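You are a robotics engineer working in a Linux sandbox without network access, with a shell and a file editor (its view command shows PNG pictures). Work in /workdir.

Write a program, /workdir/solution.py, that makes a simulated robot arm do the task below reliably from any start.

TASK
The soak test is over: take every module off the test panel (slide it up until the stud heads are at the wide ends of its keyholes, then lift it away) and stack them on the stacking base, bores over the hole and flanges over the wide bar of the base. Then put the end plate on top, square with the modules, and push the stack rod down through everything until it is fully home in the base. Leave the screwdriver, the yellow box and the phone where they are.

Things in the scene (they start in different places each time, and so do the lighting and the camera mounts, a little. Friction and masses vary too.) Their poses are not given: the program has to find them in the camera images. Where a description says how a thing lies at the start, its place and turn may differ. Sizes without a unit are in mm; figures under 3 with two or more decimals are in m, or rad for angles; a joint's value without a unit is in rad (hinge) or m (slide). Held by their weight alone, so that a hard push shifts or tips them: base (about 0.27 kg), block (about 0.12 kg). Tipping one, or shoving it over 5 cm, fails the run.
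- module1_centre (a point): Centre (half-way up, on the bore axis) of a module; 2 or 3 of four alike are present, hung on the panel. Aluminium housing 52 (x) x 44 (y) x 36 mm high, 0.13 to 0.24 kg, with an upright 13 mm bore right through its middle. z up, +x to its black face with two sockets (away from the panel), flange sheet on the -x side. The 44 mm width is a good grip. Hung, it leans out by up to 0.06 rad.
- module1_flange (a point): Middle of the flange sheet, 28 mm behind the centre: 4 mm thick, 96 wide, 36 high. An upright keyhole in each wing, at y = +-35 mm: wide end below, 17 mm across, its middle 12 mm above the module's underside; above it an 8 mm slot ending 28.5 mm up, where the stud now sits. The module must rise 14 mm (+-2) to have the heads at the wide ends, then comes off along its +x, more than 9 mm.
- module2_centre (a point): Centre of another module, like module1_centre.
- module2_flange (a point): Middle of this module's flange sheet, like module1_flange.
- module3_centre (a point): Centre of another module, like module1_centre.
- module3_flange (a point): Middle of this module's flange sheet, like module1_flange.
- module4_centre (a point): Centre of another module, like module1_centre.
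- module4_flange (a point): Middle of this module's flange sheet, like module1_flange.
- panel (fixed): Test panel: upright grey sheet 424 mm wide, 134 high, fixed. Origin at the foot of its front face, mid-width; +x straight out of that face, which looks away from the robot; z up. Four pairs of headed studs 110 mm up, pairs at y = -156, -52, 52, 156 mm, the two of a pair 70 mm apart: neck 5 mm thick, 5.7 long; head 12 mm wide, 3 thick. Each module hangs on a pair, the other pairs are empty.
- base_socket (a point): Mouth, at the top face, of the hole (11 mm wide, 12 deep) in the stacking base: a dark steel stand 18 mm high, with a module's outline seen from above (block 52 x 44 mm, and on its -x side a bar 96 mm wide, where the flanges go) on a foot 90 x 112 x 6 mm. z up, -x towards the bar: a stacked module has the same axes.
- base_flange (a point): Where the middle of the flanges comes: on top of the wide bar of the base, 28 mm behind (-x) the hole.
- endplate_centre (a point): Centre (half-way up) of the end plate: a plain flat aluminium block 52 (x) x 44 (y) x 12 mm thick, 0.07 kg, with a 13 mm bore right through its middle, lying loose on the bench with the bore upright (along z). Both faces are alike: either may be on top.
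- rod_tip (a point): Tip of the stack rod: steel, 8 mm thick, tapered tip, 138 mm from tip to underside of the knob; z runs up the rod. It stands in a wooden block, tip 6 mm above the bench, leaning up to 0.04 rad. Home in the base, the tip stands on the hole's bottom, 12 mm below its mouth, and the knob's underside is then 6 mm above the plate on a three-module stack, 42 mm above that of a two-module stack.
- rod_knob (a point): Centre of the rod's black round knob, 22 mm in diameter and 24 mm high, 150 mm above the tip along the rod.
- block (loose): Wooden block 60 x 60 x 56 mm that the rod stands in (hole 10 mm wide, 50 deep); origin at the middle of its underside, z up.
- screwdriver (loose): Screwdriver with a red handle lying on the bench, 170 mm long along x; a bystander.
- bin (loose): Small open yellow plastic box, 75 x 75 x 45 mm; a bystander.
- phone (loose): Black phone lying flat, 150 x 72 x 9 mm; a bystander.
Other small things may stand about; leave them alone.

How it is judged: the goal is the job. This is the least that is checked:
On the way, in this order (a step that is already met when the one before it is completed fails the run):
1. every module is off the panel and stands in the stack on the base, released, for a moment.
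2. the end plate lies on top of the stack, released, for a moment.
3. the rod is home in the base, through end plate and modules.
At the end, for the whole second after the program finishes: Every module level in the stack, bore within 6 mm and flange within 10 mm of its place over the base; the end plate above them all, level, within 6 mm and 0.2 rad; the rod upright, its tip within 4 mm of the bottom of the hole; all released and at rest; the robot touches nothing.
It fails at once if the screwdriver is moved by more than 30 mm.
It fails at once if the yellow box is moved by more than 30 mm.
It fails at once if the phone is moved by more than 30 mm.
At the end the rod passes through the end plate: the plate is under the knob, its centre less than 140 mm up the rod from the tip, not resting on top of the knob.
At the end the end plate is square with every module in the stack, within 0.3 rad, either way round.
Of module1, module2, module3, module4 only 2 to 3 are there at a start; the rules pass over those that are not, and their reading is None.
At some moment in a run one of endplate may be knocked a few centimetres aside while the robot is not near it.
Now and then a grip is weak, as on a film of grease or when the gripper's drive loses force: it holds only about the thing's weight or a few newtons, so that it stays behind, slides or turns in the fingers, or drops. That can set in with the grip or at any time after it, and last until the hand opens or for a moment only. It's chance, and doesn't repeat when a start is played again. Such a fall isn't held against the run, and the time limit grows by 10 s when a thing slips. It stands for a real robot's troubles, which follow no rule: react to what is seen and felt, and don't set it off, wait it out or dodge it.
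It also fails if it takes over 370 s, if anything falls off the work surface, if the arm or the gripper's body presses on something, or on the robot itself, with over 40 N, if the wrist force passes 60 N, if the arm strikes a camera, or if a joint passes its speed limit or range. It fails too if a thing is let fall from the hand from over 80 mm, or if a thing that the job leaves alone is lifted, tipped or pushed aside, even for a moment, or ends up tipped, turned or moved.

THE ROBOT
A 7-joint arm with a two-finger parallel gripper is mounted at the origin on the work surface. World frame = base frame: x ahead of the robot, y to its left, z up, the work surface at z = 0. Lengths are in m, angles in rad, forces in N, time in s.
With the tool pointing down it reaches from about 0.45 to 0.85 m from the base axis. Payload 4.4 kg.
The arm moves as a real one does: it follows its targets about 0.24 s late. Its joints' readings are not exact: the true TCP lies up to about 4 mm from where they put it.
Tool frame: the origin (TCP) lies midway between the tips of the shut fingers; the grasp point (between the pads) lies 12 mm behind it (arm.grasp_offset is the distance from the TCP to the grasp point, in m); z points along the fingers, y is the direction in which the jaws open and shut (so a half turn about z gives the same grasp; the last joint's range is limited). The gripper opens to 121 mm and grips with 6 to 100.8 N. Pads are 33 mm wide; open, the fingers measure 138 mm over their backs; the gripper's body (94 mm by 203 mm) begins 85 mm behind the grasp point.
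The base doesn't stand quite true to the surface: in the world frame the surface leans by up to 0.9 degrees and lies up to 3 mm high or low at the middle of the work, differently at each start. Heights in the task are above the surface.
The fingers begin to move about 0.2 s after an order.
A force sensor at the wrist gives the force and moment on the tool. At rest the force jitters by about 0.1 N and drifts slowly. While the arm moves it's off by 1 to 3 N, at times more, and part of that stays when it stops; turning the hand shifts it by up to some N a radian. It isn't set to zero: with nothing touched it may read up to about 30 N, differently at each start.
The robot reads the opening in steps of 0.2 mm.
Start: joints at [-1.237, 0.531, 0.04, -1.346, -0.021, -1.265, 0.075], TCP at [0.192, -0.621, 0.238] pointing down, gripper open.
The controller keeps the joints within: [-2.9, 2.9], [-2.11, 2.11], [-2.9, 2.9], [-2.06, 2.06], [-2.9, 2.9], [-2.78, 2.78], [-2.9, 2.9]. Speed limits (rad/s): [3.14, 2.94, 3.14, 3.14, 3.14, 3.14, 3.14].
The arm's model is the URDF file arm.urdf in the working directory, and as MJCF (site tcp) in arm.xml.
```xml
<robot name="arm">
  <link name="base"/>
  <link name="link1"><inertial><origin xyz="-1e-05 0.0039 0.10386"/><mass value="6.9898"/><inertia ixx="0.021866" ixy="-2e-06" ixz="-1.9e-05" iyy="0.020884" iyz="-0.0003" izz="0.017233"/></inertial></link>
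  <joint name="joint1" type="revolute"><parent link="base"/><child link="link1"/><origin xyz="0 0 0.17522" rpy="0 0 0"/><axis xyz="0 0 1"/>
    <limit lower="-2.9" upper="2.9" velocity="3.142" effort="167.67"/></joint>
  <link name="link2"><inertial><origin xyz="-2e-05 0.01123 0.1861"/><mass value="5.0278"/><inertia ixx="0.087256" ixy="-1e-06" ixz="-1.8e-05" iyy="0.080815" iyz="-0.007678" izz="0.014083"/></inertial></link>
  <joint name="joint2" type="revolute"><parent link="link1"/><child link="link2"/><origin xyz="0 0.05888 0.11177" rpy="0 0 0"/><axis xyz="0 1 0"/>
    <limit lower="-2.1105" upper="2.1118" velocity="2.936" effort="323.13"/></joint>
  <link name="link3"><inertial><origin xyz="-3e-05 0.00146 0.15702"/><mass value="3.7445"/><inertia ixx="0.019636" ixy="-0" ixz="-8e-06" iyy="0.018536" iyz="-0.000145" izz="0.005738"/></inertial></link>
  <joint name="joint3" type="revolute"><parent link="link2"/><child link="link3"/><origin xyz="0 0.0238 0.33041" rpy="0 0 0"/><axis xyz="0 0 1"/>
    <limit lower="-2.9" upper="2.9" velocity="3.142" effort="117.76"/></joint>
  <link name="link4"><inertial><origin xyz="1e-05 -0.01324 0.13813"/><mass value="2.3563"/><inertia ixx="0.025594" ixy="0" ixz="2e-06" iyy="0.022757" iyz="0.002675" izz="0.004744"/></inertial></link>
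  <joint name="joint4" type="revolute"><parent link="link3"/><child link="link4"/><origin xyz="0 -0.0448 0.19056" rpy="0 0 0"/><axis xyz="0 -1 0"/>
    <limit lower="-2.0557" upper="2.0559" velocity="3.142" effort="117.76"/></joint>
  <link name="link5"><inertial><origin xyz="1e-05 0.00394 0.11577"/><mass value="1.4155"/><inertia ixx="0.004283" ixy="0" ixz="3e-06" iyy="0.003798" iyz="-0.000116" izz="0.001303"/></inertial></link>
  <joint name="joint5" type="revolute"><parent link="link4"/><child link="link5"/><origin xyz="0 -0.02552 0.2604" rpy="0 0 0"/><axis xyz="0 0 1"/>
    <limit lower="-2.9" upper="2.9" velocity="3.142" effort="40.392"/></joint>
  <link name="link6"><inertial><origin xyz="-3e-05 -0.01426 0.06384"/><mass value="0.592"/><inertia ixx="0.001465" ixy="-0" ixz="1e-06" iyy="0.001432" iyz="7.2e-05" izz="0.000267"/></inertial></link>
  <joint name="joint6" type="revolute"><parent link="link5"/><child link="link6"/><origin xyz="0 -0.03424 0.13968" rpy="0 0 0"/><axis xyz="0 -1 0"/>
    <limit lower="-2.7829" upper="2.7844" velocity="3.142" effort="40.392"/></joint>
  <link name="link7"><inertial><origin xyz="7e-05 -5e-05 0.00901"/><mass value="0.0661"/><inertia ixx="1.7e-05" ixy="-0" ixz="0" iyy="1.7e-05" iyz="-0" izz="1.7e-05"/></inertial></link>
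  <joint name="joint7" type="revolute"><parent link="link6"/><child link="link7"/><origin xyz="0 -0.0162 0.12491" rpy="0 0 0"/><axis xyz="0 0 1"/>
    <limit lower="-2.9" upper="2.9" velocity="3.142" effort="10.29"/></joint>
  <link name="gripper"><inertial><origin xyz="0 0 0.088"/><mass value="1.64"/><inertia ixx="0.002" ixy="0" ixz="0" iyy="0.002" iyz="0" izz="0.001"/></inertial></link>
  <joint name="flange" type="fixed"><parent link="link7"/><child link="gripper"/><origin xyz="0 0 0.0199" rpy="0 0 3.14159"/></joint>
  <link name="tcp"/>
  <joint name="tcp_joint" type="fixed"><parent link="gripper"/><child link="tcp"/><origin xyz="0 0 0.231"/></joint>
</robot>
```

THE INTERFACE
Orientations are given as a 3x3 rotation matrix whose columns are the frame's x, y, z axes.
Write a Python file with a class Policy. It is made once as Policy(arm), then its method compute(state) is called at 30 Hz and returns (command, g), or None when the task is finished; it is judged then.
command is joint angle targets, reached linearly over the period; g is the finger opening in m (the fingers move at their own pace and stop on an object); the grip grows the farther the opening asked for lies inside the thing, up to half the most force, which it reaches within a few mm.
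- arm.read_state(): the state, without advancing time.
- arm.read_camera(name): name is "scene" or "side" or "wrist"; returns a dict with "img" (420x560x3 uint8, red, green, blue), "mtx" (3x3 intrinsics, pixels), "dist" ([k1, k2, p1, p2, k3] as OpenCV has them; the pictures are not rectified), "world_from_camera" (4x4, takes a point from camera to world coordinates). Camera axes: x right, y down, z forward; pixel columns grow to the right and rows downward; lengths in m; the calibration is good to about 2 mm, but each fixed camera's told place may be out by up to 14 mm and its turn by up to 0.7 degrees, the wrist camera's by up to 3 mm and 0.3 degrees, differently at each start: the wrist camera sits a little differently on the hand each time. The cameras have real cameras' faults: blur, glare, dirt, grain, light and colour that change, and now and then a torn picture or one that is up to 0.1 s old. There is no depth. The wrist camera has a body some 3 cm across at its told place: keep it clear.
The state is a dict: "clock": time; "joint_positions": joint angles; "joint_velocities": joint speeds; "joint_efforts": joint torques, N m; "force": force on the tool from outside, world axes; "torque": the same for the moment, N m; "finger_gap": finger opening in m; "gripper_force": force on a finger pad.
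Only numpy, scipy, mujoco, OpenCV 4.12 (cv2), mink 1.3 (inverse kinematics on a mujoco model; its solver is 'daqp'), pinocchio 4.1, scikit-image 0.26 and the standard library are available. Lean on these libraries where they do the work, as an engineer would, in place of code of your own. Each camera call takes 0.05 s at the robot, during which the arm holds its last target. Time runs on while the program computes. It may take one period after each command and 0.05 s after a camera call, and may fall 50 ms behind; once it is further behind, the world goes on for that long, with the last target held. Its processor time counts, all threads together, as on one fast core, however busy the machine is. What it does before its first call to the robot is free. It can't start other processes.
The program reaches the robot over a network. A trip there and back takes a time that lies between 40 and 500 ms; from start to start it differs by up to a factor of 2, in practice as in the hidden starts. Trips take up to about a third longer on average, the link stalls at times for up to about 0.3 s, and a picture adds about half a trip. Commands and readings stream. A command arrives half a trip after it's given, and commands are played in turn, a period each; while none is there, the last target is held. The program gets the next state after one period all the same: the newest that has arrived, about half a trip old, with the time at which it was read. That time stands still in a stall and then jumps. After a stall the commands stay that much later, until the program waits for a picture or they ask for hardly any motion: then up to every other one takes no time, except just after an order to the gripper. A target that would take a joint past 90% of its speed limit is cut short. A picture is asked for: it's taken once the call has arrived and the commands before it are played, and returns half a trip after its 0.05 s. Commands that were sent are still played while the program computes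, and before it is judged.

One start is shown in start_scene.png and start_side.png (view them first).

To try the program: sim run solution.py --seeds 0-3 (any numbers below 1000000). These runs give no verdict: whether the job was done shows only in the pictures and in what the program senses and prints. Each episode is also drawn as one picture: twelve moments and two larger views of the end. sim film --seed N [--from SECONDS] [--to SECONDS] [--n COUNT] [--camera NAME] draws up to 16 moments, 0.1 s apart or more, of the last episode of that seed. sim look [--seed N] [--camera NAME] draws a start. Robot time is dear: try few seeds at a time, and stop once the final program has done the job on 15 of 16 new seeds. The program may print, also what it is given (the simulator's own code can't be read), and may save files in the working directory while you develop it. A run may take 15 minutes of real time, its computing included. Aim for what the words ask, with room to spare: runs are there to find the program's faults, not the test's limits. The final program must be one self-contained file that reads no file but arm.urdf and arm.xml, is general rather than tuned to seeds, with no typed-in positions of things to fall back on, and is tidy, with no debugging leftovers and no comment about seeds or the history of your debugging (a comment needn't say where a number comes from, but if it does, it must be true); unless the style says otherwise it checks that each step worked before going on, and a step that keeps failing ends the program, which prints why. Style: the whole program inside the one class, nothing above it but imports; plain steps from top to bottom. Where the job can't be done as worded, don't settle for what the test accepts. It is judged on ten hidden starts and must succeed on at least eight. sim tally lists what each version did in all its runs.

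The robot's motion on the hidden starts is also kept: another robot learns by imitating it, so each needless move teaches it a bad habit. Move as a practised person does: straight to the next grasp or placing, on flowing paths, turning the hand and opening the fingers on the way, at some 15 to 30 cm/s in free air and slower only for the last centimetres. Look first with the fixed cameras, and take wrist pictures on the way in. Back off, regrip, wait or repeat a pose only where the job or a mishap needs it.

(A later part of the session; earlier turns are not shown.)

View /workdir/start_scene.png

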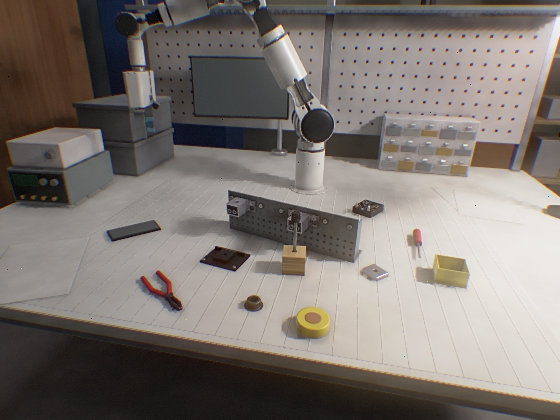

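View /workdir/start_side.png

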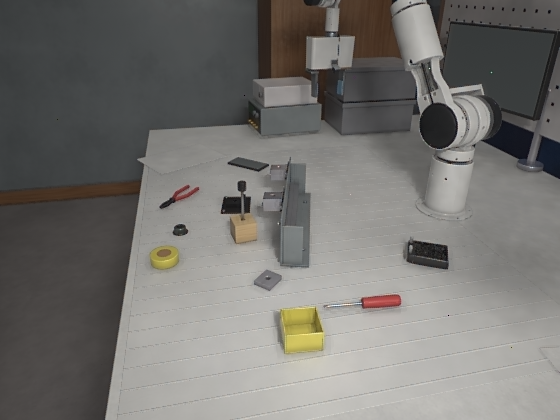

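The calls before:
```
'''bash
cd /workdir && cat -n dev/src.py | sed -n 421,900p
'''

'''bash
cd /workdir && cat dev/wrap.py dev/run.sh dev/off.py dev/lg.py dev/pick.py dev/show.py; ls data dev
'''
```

```text
   421	
   422	    def enter_hole(self, mouth):
   423	        """Feels the tip into a hole. If it lands beside it the rod has swung in the fingers, along the pads."""
   424	        gripped = self.in_hand
   425	        for swing in (0, 0.035, -0.035, 0.07, -0.07, 0.105, -0.105):
   426	            knob = self.offset(gripped, 0, 0, 0.15) + (0, 0, 0, 0, swing, 0)
   427	            self.in_hand = self.offset(knob, 0, 0, -0.15)
   428	            hole = self.upright(mouth)
   429	            yield from self.move((self.hand_for(hole, 0.012), self.NEAR), (self.hand_for(hole, 0.003), 0.035))
   430	            if not (yield from self.creep(self.hand_for(hole, -0.01), 0.012, 0.0055, 6, self.lost)):
   431	                return True
   432	            self.say('ROD hits mouth', swing, (self.hand() - self.hand_for(hole))[2])
   433	            if self.lost():
   434	                return False
   435	            yield from self.move((self.goal + (0, 0, 0.008, 0, 0, 0), self.NEAR))
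   436	        return False
   437	
   438	    def push_rod_home(self, bore):
   439	        bottom = self.upright([*(bore[:2] + self.base[:2]) / 2, self.base[2] - 0.012])
   440	        slanted = abs(self.in_hand[4]) > 0.3
   441	        home = False
   442	        if (yield from self.enter_hole(bore)):
   443	            for nudge in ((0, 0), (0.003, 0), (-0.003, 0), (0, 0.003), (0, -0.003)):
   444	                aim = bottom + (*nudge, 0, 0, 0, 0)
   445	                approach = [(self.hand_for(aim, 0.028), self.NEAR)] * (nudge == (0, 0))
   446	                felt = yield from self.move(*approach, (self.hand_for(aim, 0.016 if slanted else 0.013), 0.04), stop=self.pressed(10))
   447	                if not felt and not slanted:
   448	                    felt = yield from self.creep(self.hand_for(aim, -0.009), 0.011, 0.0055, 6, self.lost)
   449	                short = (self.hand() - self.hand_for(aim))[2]
   450	                self.say('bottom', felt, short)
   451	                home = felt and abs(short) < 0.004 and not self.weak()
   452	                if home or not felt or self.weak():
   453	                    break
   454	                yield from self.move((self.goal + (0, 0, 0.006, 0, 0, 0), self.NEAR))
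   455	        elif not self.lost():
   456	            raise RuntimeError('the rod does not go into the end plate')
   457	        self.last_seen = self.base
   458	        yield from self.settle(0.003)
   459	        yield from self.release(0.05)
   460	
   461	        # Look at the knob from above. Unless the bottom was felt, press on it with shut fingers.
   462	        top = np.array([*self.base[:2], self.base[2] + 0.15, self.goal[3], 0, 0])
   463	        yield from self.move(*self.way_out, (top + (0, 0, 0.033, 0, 0, 0), self.BRISK))
   464	        knob = yield from self.sight(lambda view: self.locate('knob', view, top - (0, 0, 0.012, 0, 0, 0), 0.012, 0, 0.001, depth=0))
   465	        self.say('END', home, None if knob is None else knob - self.base)
   466	        if knob is None or home:
   467	            return knob is not None
   468	        top[:2] = knob[:2]
   469	        yield from self.move((top + (0, 0, 0.02, 0, 0, 0), 0.03), gap=0.002)
   470	        felt = yield from self.creep(top - (0, 0, 0.009, 0, 0, 0), 0.011, 0.0055, 8)
   471	        short = (self.hand() - top)[2]
   472	        self.say('PRESSED', felt, short)
   473	        yield from self.move((top + (0, 0, 0.04, 0, 0, 0), self.BRISK))
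   474	        yield from self.settle(0.005)
   475	        if not felt or short > 0.005:
   476	            raise RuntimeError('the rod sticks short of home')
   477	        return True
   478	
   479	    # ------------------------------------------------------------------ things that have gone astray
   480	
   481	    def look_for(self, name):
   482	        """Looks down from above, first where the thing was last, then over the bench before the panel."""
   483	        self.say('LOOK FOR', name, self.last_seen)
   484	        spots = [self.base if self.last_seen is None else self.last_seen]
   485	        spots += [self.offset(self.panel, x, y, 0) for x, y in
   486	                  ((0.1, 0), (0.12, 0.2), (0.26, 0.15), (0.26, -0.15), (0.12, -0.2), (0.02, -0.2), (0.02, 0.2))]
   487	        for spot in spots:
   488	            view = self.offset(np.array([*spot[:2], 0.27, self.panel[3], 0, 0]), -0.02, 0, 0)
   489	            view[:2] *= np.clip(np.linalg.norm(view[:2]), 0.42, 0.78) / np.linalg.norm(view[:2])
   490	            yield from self.travel(view, gap=0.12)
   491	            yield from self.settle(0.005)
   492	            pose = self.find_anywhere(name, self.hide_fingers(self.picture('wrist')))
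   493	            if pose is not None:
   494	                return pose
   495	        raise RuntimeError(f'the {name} is nowhere to be seen lying as it can be gripped')
   496	
   497	    def find_anywhere(self, name, picture):
   498	        if name == 'module' and self.emptied_slot is not None:
   499	            pose, quality = self.locate(name, picture, self.emptied_slot, 0.015, 0.1, 0.002)
   500	            self.say('  on slot?', quality)
   501	            if quality > 0.48:
   502	                self.hanging.insert(0, pose)
   503	                return pose
   504	        if name != 'rod':
   505	            below = self.bare_module(picture) if name == 'plate' else None
   506	            yaws = self.base[3] + np.arange(-np.pi / 2, np.pi / 2, 0.1)
   507	            for rough, _ in self.search(name, picture, self.seat(name), 0.045, yaws, 0.002, 4):
   508	                pose, quality = self.fit(name, picture, rough, (0.003, 0.003, 0.001, 0.1, 0, 0))
   509	                self.say('  on stack?', pose, quality)
   510	                if quality > 0.5 and (below is None or self.apart(pose, below) > 0.009):
   511	                    return pose
   512	        return self.find_on_bench(name, picture)
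   513	
   514	    def find_on_bench(self, name, picture):
   515	        for module in self.hanging:
   516	            picture = self.hide(picture, self.matrix(module), (-0.03, -0.022, -0.018), (0.026, 0.022, 0.018))
   517	        if self.stacked:
   518	            picture = self.hide(picture, self.matrix(self.base), (-0.026, -0.022, 0), (0.026, 0.022, 0.036 * self.stacked))
   519	        middle, span = picture['camera'][:2, 3], (0.22, 0.33)
   520	        if name == 'plate':
   521	            pose, quality = self.find_plate(picture, (*middle, self.bench(middle) + 0.006), span)
   522	            self.say('  on bench?', pose, quality)
   523	            return pose if quality > 0.4 else None
   524	        if name == 'rod':
   525	            near, yaws, step = (*middle, self.bench(middle) + 0.011), np.arange(0, 2 * np.pi, 0.05), 0.003
   526	        else:
   527	            near, yaws, step = (*middle, self.bench(middle) + 0.02), np.arange(0, np.pi, 0.1), 0.002
   528	        spread = (0.004, 0.004, 0.001 if name == 'rod' else 0.006, 0.1, 0, 0)
   529	        pose, quality = max((self.fit(name, picture, rough, spread, (4, 3, 2, 1.5))
   530	                             for rough, _ in self.search(name, picture, near, span, yaws, step, 6)), key=lambda fit: fit[1])
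   531	        self.say('  on bench?', pose, quality)
   532	        if quality < 0.46:
   533	            return None
   534	        if name == 'rod':
   535	            return pose
   536	        return max((pose, pose + (0, 0, 0, np.pi, 0, 0)), key=lambda way: self.contrast('flange', picture, way, 0.002))
   537	
   538	    def find_plate(self, picture, near, span):
   539	        """The likeliest plate lying on the bench: the right edges, a plain top and a plain bench round it."""
   540	        rated = []
   541	        for rough, _ in self.search('plate', picture, near[:3], span, np.arange(0, np.pi, 0.13), 0.0025, 16):
   542	            rough[2] = self.bench(rough) + 0.006
   543	            if self.unevenness(picture, rough) < 0.5:
   544	                pose, quality = self.fit('plate', picture, rough, (0.003, 0.003, 0.0007, 0.1, 0, 0))
   545	                quality += self.contrast('plate', picture, pose, 0.0018) - self.unevenness(picture, pose)
   546	                rated.append((pose, quality / 2))
   547	        return max(rated, key=lambda fit: fit[1], default=(None, 0))
   548	
   549	    def bare_module(self, picture):
   550	        """The top module's pose if its corner screws show, which the plate covers when it is in place."""
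   551	        pose, quality = self.locate('screws', picture, self.seat('module') - (0, 0, 0.036, 0, 0, 0), 0.006, 0.1, 0.001, depth=0.001)
   552	        self.say('  screws', quality)
   553	        return pose if quality > 0.46 else None
   554	
   555	    def bench(self, place):
   556	        """The bench's height at a place: a gently leaning plane through the modules' and the base's heights."""
   557	        points = np.array([*self.bench_points, self.base[:3] - (0, 0, 0.018)])
   558	        middle = points.mean(0)
   559	        spread = points - middle
   560	        slope = np.linalg.solve(spread[:, :2].T @ spread[:, :2] + 0.01 * np.eye(2), spread[:, :2].T @ spread[:, 2])
   561	        return middle[2] + slope @ (place[:2] - middle[:2])
   562	
   563	    # ------------------------------------------------------------------ feeling and gripping
   564	
   565	    def hand(self):
   566	        self.measured.update(self.state['joint_positions'])
   567	        return self.pose(self.measured.get_transform_frame_to_world('tcp', 'site').as_matrix() @ self.flip)
   568	
   569	    def pressed(self, limit):
   570	        """A test of whether the force has changed by more than the limit since now."""
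   571	        rest = np.mean(self.forces, 0)
   572	        return lambda: np.linalg.norm(np.mean(self.forces[-2:], 0) - rest) > limit
   573	
   574	    def weak(self):
   575	        return self.state['gripper_force'] < 10
   576	
   577	    def lost(self):
   578	        return self.state['finger_gap'] < self.width - 0.0025
   579	
   580	    def grip(self, name, thing, widths):
   581	        """Shuts the fingers on a thing. True if they stop firmly at one of its widths."""
   582	        self.load, self.width, self.gap = name, min(widths), min(widths) - 0.005
   583	        self.in_hand = self.pose(np.linalg.inv(self.matrix(self.goal)) @ self.matrix(thing))
   584	        self.last_seen = self.goal
   585	        pressed = self.pressed(20)
   586	        for _ in range(int(1.2 * self.RATE)):
   587	            yield self.command(self.goal + (0, 0, 0.001 * (name != 'module' and pressed()), 0, 0, 0))
   588	            if self.state['gripper_force'] > 20 or self.lost():
   589	                break
   590	        self.width = min(widths, key=lambda width: abs(self.state['finger_gap'] - width))
   591	        self.say('grip', self.state['finger_gap'], self.state['gripper_force'])
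   592	        return abs(self.state['finger_gap'] - self.width) < 0.0025 and not self.weak()
   593	
   594	    def release(self, gap):
   595	        self.load, self.gap = None, gap
   596	        for _ in range(2 * self.RATE):
   597	            yield self.command(self.goal)
   598	            if self.state['finger_gap'] > self.width + 0.001 and self.state['gripper_force'] < 1:
   599	                break
   600	        self.way_out = [(self.offset(self.goal, 0, 0, 0.04), self.BRISK)]
   601	
   602	    def carry(self, end, can_put_back):
   603	        """Travels with the load. False, with the fingers open, if it is lost or the grip fails at the outset."""
   604	        start = self.goal
   605	
   606	        def slipping():
   607	            if not self.lost():
   608	                self.last_seen = self.hand()
   609	            return self.lost() or (can_put_back and self.weak() and np.linalg.norm((self.goal - start)[:3]) < 0.03)
   610	
   611	        if not (yield from self.travel(end, stop=slipping)):
   612	            yield from self.settle(0.004, slipping)
   613	            if not self.lost():
   614	                return True
   615	        self.say('SLIP', self.load, self.state['finger_gap'], self.state['gripper_force'], self.last_seen)
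   616	        if not self.lost():
   617	            yield from self.move((start + (0, 0, 0.001, 0, 0, 0), 0.04))
   618	        yield from self.release(self.width + 0.025)
   619	        return False
   620	
   621	    # ------------------------------------------------------------------ moving
   622	
   623	    def solve(self, joints, pose):
   624	        self.tcp_task.set_target(mink.SE3.from_matrix(self.matrix(pose) @ self.flip))
   625	        for _ in range(2):
   626	            step = mink.solve_ik(joints, [self.tcp_task, self.elbow_task], 1, 'daqp', 1e-6, limits=self.limits)
   627	            joints.integrate_inplace(step, 1)
   628	
   629	    def command(self, pose):
   630	        self.goal = np.array(pose)
   631	        self.solve(self.commanded, pose)
   632	        return self.commanded.q, self.gap
   633	
   634	    def reachable(self, path):
   635	        """Whether the arm can follow a path from where it is, well short of being stretched out."""
   636	        joints = mink.Configuration(self.model, self.commanded.q)
   637	        for start, end in zip([self.goal, *path], path):
   638	            for pose in np.linspace(start, end, 9)[1:]:
   639	                self.solve(joints, pose)
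   640	            if np.linalg.norm(self.tcp_task.compute_error(joints)) > 0.001 or joints.q[3] > -0.4:
   641	                return False
   642	        return True
   643	
   644	    def track(self, legs, blend):
   645	        """One pose per period along legs of (pose, speed), with corners, start and stop smoothed."""
   646	        poses = [self.goal]
   647	        for pose, speed in legs:
   648	            change = pose - poses[-1]
   649	            seconds = max(np.linalg.norm(change[:3]) / speed, np.linalg.norm(change[3:]) / self.TURN)
   650	            poses += list(np.linspace(poses[-1], pose, int(np.ceil(seconds * self.RATE)) + 1)[1:])
   651	        window = np.hanning(blend + 2)[1:-1]
   652	        padded = np.pad(poses, ((blend - 1, blend - 1), (0, 0)), 'edge')
   653	        return np.lib.stride_tricks.sliding_window_view(padded, blend, 0) @ (window / window.sum())
   654	
   655	    def move(self, *legs, gap=None, stop=None):
   656	        """Follows the legs in one flowing move, setting the fingers on the way. True if it was stopped."""
   657	        start, leaving, self.way_out = self.goal, bool(self.way_out), []
   658	        for pose in self.track(legs, int(np.clip(50 * max(speed for _, speed in legs), 3, 13)))[1:]:
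   659	            if gap and (not leaving or np.linalg.norm((pose - start)[:3]) > 0.02):
   660	                self.gap = gap
   661	            if stop and stop():
   662	                if not (self.load and self.weak()):     # it has run into something: return to where it was felt
   663	                    felt = self.hand()
   664	                    felt[3] = self.goal[3] + (felt[3] - self.goal[3] + np.pi) % (2 * np.pi) - np.pi
   665	                    yield self.command(felt)
   666	                return True
   667	            yield self.command(pose)
   668	        return False
   669	
   670	    def creep(self, end, speed, lead, limit, stop=None):
   671	        """Moves straight until a force is felt (True). The command never gets more than lead ahead
   672	        of the reported hand, which bounds the force however late the link is."""
   673	        pressed, start = self.pressed(limit), self.goal
   674	        length = np.linalg.norm((end - start)[:3]) + 1e-9
   675	        way, sent = (end - start) / length, 0
   676	        for _ in range(int(self.RATE * (3 + length / 0.004))):
   677	            done = (self.hand() - start)[:3] @ way[:3]
   678	            if pressed() or (stop and stop()):
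   679	                yield self.command(start + min(done, sent) * way)
   680	                return True
   681	            if sent >= length:
   682	                break
   683	            sent = min(sent + speed / self.RATE, max(done, 0) + lead, length)
   684	            yield self.command(start + sent * way)
   685	        return False
   686	
   687	    def travel(self, end, then=(), gap=None, stop=None):
   688	        """Takes the shortest route, straight or arched, that keeps the hand and its load clear."""
   689	        start = self.way_out[-1][0] if self.way_out else self.goal
   690	        routes = [[]]
   691	        for rise in np.arange(0, 0.17, 0.02):
   692	            for share in (0.35, 0.15, 0):
   693	                vias = np.array([start + share * (end - start), end + share * (start - end)])
   694	                vias[:, 2] = max(start[2], end[2]) + rise
   695	                routes.append(vias)
   696	        routes.sort(key=lambda vias: np.linalg.norm(np.diff([start, *vias, end], axis=0)[:, :3], axis=1).sum())
   697	        opening, ends = max(gap or 0, self.gap), np.array([self.goal, end])
   698	        room_at_ends = self.clearance(ends, opening)
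   699	        best = (-np.inf, None)
   700	        for vias in routes:
   701	            legs = self.way_out + [(pose, self.FAST) for pose in (*vias, end)]
   702	            track = self.track(legs, 19)[::2]       # blended more widely, as the arm's lag does
   703	            away = np.linalg.norm(track[:, None, :2] - ends[:, :2], axis=2)
   704	            wanted = np.minimum((room_at_ends - 0.004 + 0.2 * away).min(1), 0.018)
   705	            spare = (self.clearance(track, opening) - wanted).min()
   706	            if spare > min(best[0] + 0.002, 0):
   707	                best = (spare, legs)
   708	            if spare > 0:
   709	                break
   710	        if best[0] < 0: self.say('no clear route', room_at_ends, best[0])
   711	        return (yield from self.move(*best[1], *then, gap=gap, stop=stop))
   712	
   713	    def settle(self, within, stop=None):
   714	        for _ in range(self.RATE):
   715	            if np.linalg.norm((self.hand() - self.goal)[:3]) < within or (stop and stop() and self.lost()):
   716	                return
   717	            yield self.command(self.goal)
   718	
   719	    def clearance(self, poses, gap, thick=0.047):
   720	        """For each hand pose, how far the hand and its load stay from the things standing on the bench."""
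   721	        def grid(xs, ys, zs):
   722	            return np.stack(np.meshgrid(xs, ys, zs), -1).reshape(-1, 3)
   723	
   724	        points = [grid(np.linspace(-thick, thick, 5), np.linspace(-0.102, 0.102, 11), [0.097]),
   725	                  grid([-thick, thick], np.linspace(-0.102, 0.102, 11), [0.13, 0.165])]
   726	        for z, back in ((0, 0.009), (0.03, 0.013), (0.06, 0.02)):
   727	            points.append(grid([-0.017, 0, 0.017], [-gap / 2 - back, gap / 2 + back], [z]))
   728	        if self.load:
   729	            shape = {'module': np.vstack([grid([-0.03, 0, 0.03], [-0.022, 0, 0.022], [-0.018]),
   730	                                          grid([-0.03], [-0.048, 0.048], [-0.018])]),
   731	                     'plate': grid([-0.026, 0, 0.026], [-0.022, 0, 0.022], [-0.006]),
   732	                     'rod': grid([0], [0], np.linspace(0, 0.12, 5))}[self.load]
   733	            points.append(Rotation.from_euler('ZYX', self.in_hand[3:]).apply(shape) + self.in_hand[:3])
   734	        poses = np.array(poses)
   735	        turns = Rotation.from_euler('ZYX', poses[:, 3:]).as_matrix()
   736	        points = np.vstack(points) @ turns.transpose(0, 2, 1) + poses[:, None, :3]
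   737	
   738	        height, doubt = 0.036 * self.stacked, 0.012 * (self.knob is None)
   739	        boxes = [(self.panel, (-0.045, -0.212), (0.003, 0.212, 0.134)),
   740	                 (self.panel, (0, -0.197), (0.009, 0.197, 0.116)),
   741	                 (self.block, (-0.03 - doubt,) * 2, (0.03 + doubt, 0.03 + doubt, 0.056)),
   742	                 (self.base, (-0.051, -0.056), (0.039, 0.056, -0.012)),
   743	                 (self.base, (-0.026, -0.022), (0.03, 0.022, height)),
   744	                 (self.base, (-0.032, -0.048), (-0.026, 0.048, height))]
   745	        boxes += [(module, (-0.03, -0.022), (0.03, 0.022, 0.018)) for module in self.hanging]
   746	        if self.load != 'rod':
   747	            boxes.append((self.block, (-0.016 - doubt,) * 2, (0.016 + doubt, 0.016 + doubt, 0.168)))
   748	        room = np.full(len(poses), np.inf)
   749	        for pose, low, high in boxes:
   750	            frame = self.matrix(pose)
   751	            local = (points - frame[:3, 3]) @ frame[:3, :3]
   752	            outside = np.maximum(np.array([*low, -1]) - local, local - high)
   753	            distance = np.linalg.norm(np.maximum(outside, 0), axis=2) + np.minimum(outside.max(2), 0)
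   754	            room = np.minimum(room, distance.min(1))
   755	        return room
   756	
   757	    # ------------------------------------------------------------------ poses
   758	
   759	    @staticmethod
   760	    def matrix(pose):
   761	        frame = np.eye(4)
   762	        frame[:3, :3] = Rotation.from_euler('ZYX', pose[3:]).as_matrix()
   763	        frame[:3, 3] = pose[:3]
   764	        return frame
   765	
   766	    @staticmethod
   767	    def pose(frame):
   768	        return np.array([*frame[:3, 3], *Rotation.from_matrix(frame[:3, :3]).as_euler('ZYX')])
   769	
   770	    @staticmethod
   771	    def apart(a, b):
   772	        return np.linalg.norm(a[:2] - b[:2])
   773	
   774	    @staticmethod
   775	    def unwind(hand):
   776	        """The hand's yaw, give or take whole turns, that is nearest to the middle of the last joint's range."""
   777	        bearing = np.arctan2(hand[1], hand[0])
   778	        return bearing + (hand[3] - bearing + np.pi) % (2 * np.pi) - np.pi
   779	
   780	    def offset(self, pose, x, y, z):
   781	        """A pose shifted along its own axes."""
   782	        return np.array([*(self.matrix(pose) @ (x, y, z, 1))[:3], *pose[3:]])
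   783	
   784	    def hand_for(self, load, rise=0):
   785	        """The hand's pose that puts its load at a pose, or so much above it."""
   786	        hand = self.pose(self.matrix(load + (0, 0, rise, 0, 0, 0)) @ np.linalg.inv(self.matrix(self.in_hand)))
   787	        hand[3] = self.unwind(hand)
   788	        return hand
   789	
   790	    def turning(self, hand):
   791	        """How far the hand has to turn to get to a pose, and much more if the last joint cannot."""
   792	        return abs(hand[3] - self.goal[3]) + 10 * (abs(hand[3] - np.arctan2(hand[1], hand[0])) > 2.7)
   793	
   794	    # ------------------------------------------------------------------ what things look like
   795	    # A mark is four points along a piece of an edge (in mm), their outward normals, a sign
   796	    # (1: darker inside, -1: brighter inside, 0: either) and a weight.
   797	
   798	    @staticmethod
   799	    def edge(start, end, outward, sign, pieces=2, weight=1.0):
   800	        points = np.linspace(start, end, 4 * pieces + 2)[1:-1].reshape(pieces, 4, 3)
   801	        return [(piece, np.tile(outward, (4, 1)), sign, weight) for piece in points]
   802	
   803	    @staticmethod
   804	    def ring(centre, radius, sign, pieces=4, weight=1.0):
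   805	        angle = (np.arange(4 * pieces) - 1.5) * np.pi / (2 * pieces)
   806	        normals = np.stack([np.cos(angle), np.sin(angle), 0 * angle], -1).reshape(pieces, 4, 3)
   807	        return [(centre + radius * piece, piece, sign, weight) for piece in normals]
   808	
   809	    def rectangle(self, back, front, half, z, *style):
   810	        return (self.edge((front, -half, z), (front, half, z), (1, 0, 0), *style)
   811	                + self.edge((back, -half, z), (back, half, z), (-1, 0, 0), *style)
   812	                + self.edge((back, half, z), (front, half, z), (0, 1, 0), *style)
   813	                + self.edge((back, -half, z), (front, -half, z), (0, -1, 0), *style))
   814	
   815	    @staticmethod
   816	    def pack(marks):
   817	        points, normals, signs, weights = (np.array(part, float) for part in zip(*marks))
   818	        return points / 1000, normals, signs, weights
   819	
   820	    def build_marks(self):
   821	        edge, ring, rectangle = self.edge, self.ring, self.rectangle
   822	        screws = [mark for x in (-22, 22) for y in (-18, 18) for mark in ring((x, y, 18), 2.1, 1)]
   823	        marks = {
   824	            'panel': (edge((0, -212, 134), (0, 212, 134), (0, 0, 1), 1, 5)
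   825	                      + edge((0, -212, 0), (0, 212, 0), (0, 0, -1), 1, 5)
   826	                      + edge((0, 212, 0), (0, 212, 134), (0, 1, 0), 1, 2, 1.5)
   827	                      + edge((0, -212, 0), (0, -212, 134), (0, -1, 0), 1, 2, 1.5)),
   828	            'module': rectangle(-26, 26, 22, 18, 0, 2, 0.4) + ring((0, 0, 18), 6.8, 0, 4, 0.5) + screws,
   829	            'screws': screws,
   830	            'flange': [mark for side in (1, -1) for x, out in ((-26, 1), (-30, -1))
   831	                       for mark in edge((x, side * 26, 18), (x, side * 47, 18), (out, 0, 0), 1)],
   832	            'base': (rectangle(-50.6, 38.6, 55.6, -12, 1, 3) + ring((0, 0, 0), 5.5, 1)
   833	                     + ring((30.8, 47.7, -10), 4.4, -1, 4, 0.5) + ring((30.8, -47.7, -10), 4.4, -1, 4, 0.5)),
   834	            'plate': rectangle(-26, 26, 22, 6, 0) + ring((0, 0, 6), 6.8, 1, 4, 1.5),
   835	            'block': rectangle(-30, 30, 30, 56, 1),
   836	            'block side': (edge((30, -30, 0), (30, 30, 0), (0, 0, -1), 1)
   837	                           + edge((-30, -30, 56), (-30, 30, 56), (0, 0, 1), 1)
   838	                           + edge((0, 32, 0), (0, 32, 56), (0, 1, 0), 1)
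   839	                           + edge((0, -32, 0), (0, -32, 56), (0, -1, 0), 1)),
   840	            'knob': ring((0, 0, 12), 11, 1, 8),
   841	            'rod': (rectangle(-12, 12, 11, 0, 1, 1, 1.5)        # lying: origin in the knob, x towards the tip
   842	                    + edge((15, 4, -1), (145, 4, -7), (0, 1, 0), 0, 4)
   843	                    + edge((15, -4, -1), (145, -4, -7), (0, -1, 0), 0, 4)),
   844	        }
   845	        return {name: self.pack(parts) for name, parts in marks.items()}
   846	
   847	    # ------------------------------------------------------------------ pictures
   848	
   849	    def picture(self, camera):
   850	        return self.develop(self.arm.read_camera(camera), camera == 'wrist')
   851	
   852	    def develop(self, shot, on_hand):
   853	        """Rectifies a shot into log brightness and a channel in which wood is dark. NaN is out of sight."""
   854	        image = cv2.undistort(shot['img'], shot['mtx'], shot['dist'])
   855	        grey = cv2.cvtColor(image, cv2.COLOR_RGB2GRAY)
   856	        median = cv2.medianBlur(grey, 3)
   857	        grey = np.where(cv2.absdiff(grey, median) > 25, median, grey).astype(np.float32)
   858	        grey = np.log(cv2.GaussianBlur(grey, (0, 0), 0.7) + 15)
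   859	        colour = np.log(cv2.GaussianBlur(image, (0, 0), 1.0).astype(np.float32) + 15)
   860	        bench = np.s_[:280:4, ::4] if on_hand else np.s_[200:280:4, ::4]
   861	        colour -= np.median(colour[bench], (0, 1))
   862	        red, yellow = 1.5 * (colour[..., 0] - colour[..., 1]), colour[..., 1] - colour[..., 2]
   863	        wood = -np.clip(np.minimum(red, yellow) - 0.4 * np.abs(red - yellow), 0, 0.3)
   864	        picture = {'grey': grey, 'wood': wood, 'level': np.median(grey[bench]),
   865	                   'mtx': shot['mtx'], 'camera': shot['world_from_camera'].copy()}
   866	        if on_hand:
   867	            grey[284:] = wood[284:] = np.nan        # the gripper's body
   868	            picture['hand'] = shot['world_from_camera'] @ np.linalg.inv(self.mount)
   869	            picture['camera'][:3, 3] -= picture['hand'][:3, :3] @ self.mount_error
   870	        return picture
   871	
   872	    @staticmethod
   873	    def from_hand(picture):
   874	        """The same picture, giving poses in the hand's frame."""
   875	        return picture | {'camera': np.linalg.inv(picture['hand']) @ picture['camera']}
   876	
   877	    def hide(self, picture, frame, low, high):
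   878	        """Blanks out a box."""
   879	        corners = np.stack(np.meshgrid(*zip(low, high)), -1).reshape(-1, 3) @ frame[:3, :3].T + frame[:3, 3]
   880	        outline = cv2.convexHull(np.rint(self.project(picture, corners)).astype(np.int32))
   881	        return picture | {key: cv2.fillConvexPoly(picture[key].copy(), outline, np.nan) for key in ('grey', 'wood')}
   882	
   883	    def hide_fingers(self, picture):
   884	        half = self.state['finger_gap'] / 2
   885	        for side in (1, -1):
   886	            picture = self.hide(picture, picture['hand'], (-0.018, side * (half - 0.001), 0),
   887	                                (0.018, side * (half + 0.010), 0.1))
   888	        return picture
   889	
   890	    @staticmethod
   891	    def project(picture, points):
   892	        camera = picture['camera']
   893	        seen = (points - camera[:3, 3]) @ (camera[:3, :3] @ picture['mtx'].T)
   894	        return seen[..., :2] / seen[..., 2:]
   895	
   896	    def pixels(self, picture, pose, points):
   897	        frame = self.matrix(pose)
   898	        return self.project(picture, points @ frame[:3, :3].T + frame[:3, 3])
   899	
   900	    @staticmethod
```

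```text


import pickle as _pk, traceback as _tb
np.set_printoptions(precision=4, suppress=True, linewidth=200)
_P = Policy
class _Arm:
    def __init__(s, arm, o): s.a = arm; s.o = o; s.grasp_offset = arm.grasp_offset
    def read_state(s): return s.a.read_state()
    def read_camera(s, n):
        r = s.a.read_camera(n); s.o._shots.append(dict(r, name=n, st=s.o.state, fits=[])); return r
class Policy(_P):
    def __init__(s, arm):
        s._shots = []; s._log = []; _P.__init__(s, _Arm(arm, s))
    def say(s, *a): print(f"{s.state['clock']:.1f}", *[round(float(x),4) if isinstance(x,(float,np.floating)) else x for x in a])
    def develop(s, shot, on):
        p = _P.develop(s, shot, on); p['_i'] = len(s._shots) - 1; return p
    def fit(s, name, pic, *a, **k):
        r = _P.fit(s, name, pic, *a, **k)
        F = s.matrix(r[0]); s._shots[pic['_i']]['fits'].append((name, r[0].copy(), r[1], s.project(pic, s.marks[name][0] @ F[:3, :3].T + F[:3, 3]).reshape(-1, 2), pic['camera'].copy(), pic.get('hand')))
        return r
    def compute(s, st):
        try: r = _P.compute(s, st)
        except Exception: print(_tb.format_exc()); r = None
        s._log.append((st, s.goal.copy(), s.gap, s.hand()))
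        if r is None or st['clock'] > 365:
            import time; n='data/t%d.pkl'%(abs(hash(s._shots[0]['img'].tobytes()))%10**9); print('LOG',n); _pk.dump((s._shots, s._log), open(n, 'wb')); return None
        return r
#!/bin/bash
# usage: run.sh seeds   (EXTRA=file appended for experiments)
cd /workdir; cat dev/src.py dev/wrap.py $EXTRA > dev/logged.py
sim run dev/logged.py --seeds $1 > data/out.txt
python - <<'P'
import re,os
t=open('data/out.txt').read()
for m in re.finditer(r'(?ms)^seed (\d+): .*?(?=^seed \d+: |\Z)',t):
    open(f'data/r{m[1]}.txt','w').write(m[0]); l=re.search(r'LOG (\S+)',m[0])
    if l: os.replace(l[1],f'data/r{m[1]}.pkl')
P
[ -z "$QUIET" ] && cat data/out.txt
import sys,pickle,numpy as np,cv2,time,importlib.util
np.set_printoptions(precision=4,suppress=True,linewidth=200)
sp=importlib.util.spec_from_file_location('sol','dev/src.py'); sol=importlib.util.module_from_spec(sp); sp.loader.exec_module(sol)
class Arm:
    def read_camera(s,n): return s.shot
def load(seed):
    S,L=pickle.load(open(f'data/r{seed}.pkl','rb')); p=sol.Policy(Arm()); p.say=lambda *a:None
    p.state=S[1]['st']; p.arm.shot=[s for s in S if s['name']=='wrist'][0]; p.calibrate_wrist_camera(); return p,S,L
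def pic(p,s,fingers=True):
    p.state=s['st']; x=p.develop(s,s['name']=='wrist'); return p.hide_fingers(x) if fingers and s['name']=='wrist' else x
import pickle,sys,numpy as np
np.set_printoptions(precision=1,suppress=True,linewidth=200)
S,L=pickle.load(open(f'data/r{sys.argv[1]}.pkl','rb')); a,b=map(float,sys.argv[2:4]); k=int(sys.argv[4]) if len(sys.argv)>4 else 1
f0=None
for st,goal,gap,hand in L[::k]:
    if a<=st['clock']<=b:
        if f0 is None: f0=st['force']; t0=st['torque']
        print(f"{st['clock']:.2f}",goal[:3]*1000,hand[:3]*1000,st['force']-f0,(st['torque']-t0)*10,f"{gap*1000:.1f} {st['finger_gap']*1000:.1f} {st['gripper_force']:.1f}")
import pickle,cv2,sys,numpy as np
# pick.py scale halfw seed:time ...   crop of wrist pictures nearest to the times
sc=float(sys.argv[1]); r=int(sys.argv[2]); ims=[]
for a in sys.argv[3:]:
    sd,t=a.split(':'); S,L=pickle.load(open(f'data/r{sd}.pkl','rb')); s=min(S,key=lambda s:abs(s['st']['clock']-float(t)))
    im=cv2.undistort(s['img'],s['mtx'],s['dist'])[...,::-1]; im=np.clip(im*(230/np.percentile(im,99)),0,255).astype('uint8')
    im=cv2.resize(im[max(295-2*r,0):295,max(295-r,0):295+r],None,fx=sc,fy=sc,interpolation=cv2.INTER_CUBIC); cv2.putText(im,a,(3,15),0,0.5,(0,0,255),1); ims.append(im)
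cols=max(1,2000//ims[0].shape[1])
while len(ims)%cols: ims.append(ims[0]*0)
cv2.imwrite('dev/m.png',np.vstack([np.hstack(ims[i:i+cols]) for i in range(0,len(ims),cols)]))
import pickle,cv2,sys,numpy as np
S,L=pickle.load(open(f'data/r{sys.argv[1]}.pkl','rb'))
idx=[int(a) for a in sys.argv[2:]] or range(len(S)); sc=1 if len(idx)>9 else 1.5 if len(idx)>4 else 2.2; cols=4 if len(idx)>9 else 3 if len(idx)>4 else 2
ims=[]
for i in idx:
    s=S[i]; im=cv2.undistort(s['img'],s['mtx'],s['dist'])[...,::-1]
    im=np.clip(im*(230/np.percentile(im,99)),0,255).astype('uint8')
    o=0 if s['name']=='wrist' else 100
    im=cv2.resize(im,None,fx=sc,fy=sc,interpolation=cv2.INTER_CUBIC)
    for f in s['fits']:
        for u in f[3]:
            x,y=np.rint((u+.5)*sc-.5).astype(int); cv2.circle(im,(int(x),int(y)),0 if sc<2 else 1,(0,255,0) if f[2]>.42 else (0,0,255),-1)
    x0=int(50*sc) if s['name']=='wrist' and len(idx)>0 else int(50*sc)
    im=im[int(o*sc):int(o*sc)+int(300*sc),x0:x0+int(480*sc)].copy(); cv2.putText(im,f"{i} t={s['st']['clock']:.1f}",(3,15),0,0.5,(0,255,255),1); ims.append(im)
while len(ims)%cols: ims.append(ims[0]*0)
cv2.imwrite('dev/m.png',np.vstack([np.hstack(ims[i:i+cols]) for i in range(0,len(ims),cols)]))
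data:
out.txt
r10.pkl
r10.txt
r11.pkl
r11.txt
r12.pkl
r12.txt
r13.pkl
r13.txt
r14.pkl
r14.txt
r15.pkl
r15.txt
r16.pkl
r16.txt
r17.pkl
r17.txt
r5.pkl
r5.txt
s1.pkl
s10.pkl
s11.pkl
s2.pkl
s3.pkl
s4.pkl
s5.pkl
s6.pkl
s7.pkl
s8.pkl
s9.pkl

dev:
lg.py
logged.py
m.png
m2.png
mont.py
off.py
p0.py
p1.py
p2.py
pick.py
rect.py
run.sh
show.py
src.py
t1.py
t2.py
t3.py
t4.py
t5.py
t6.py
t7.py
v1.py
vis.py
wrap.py
```

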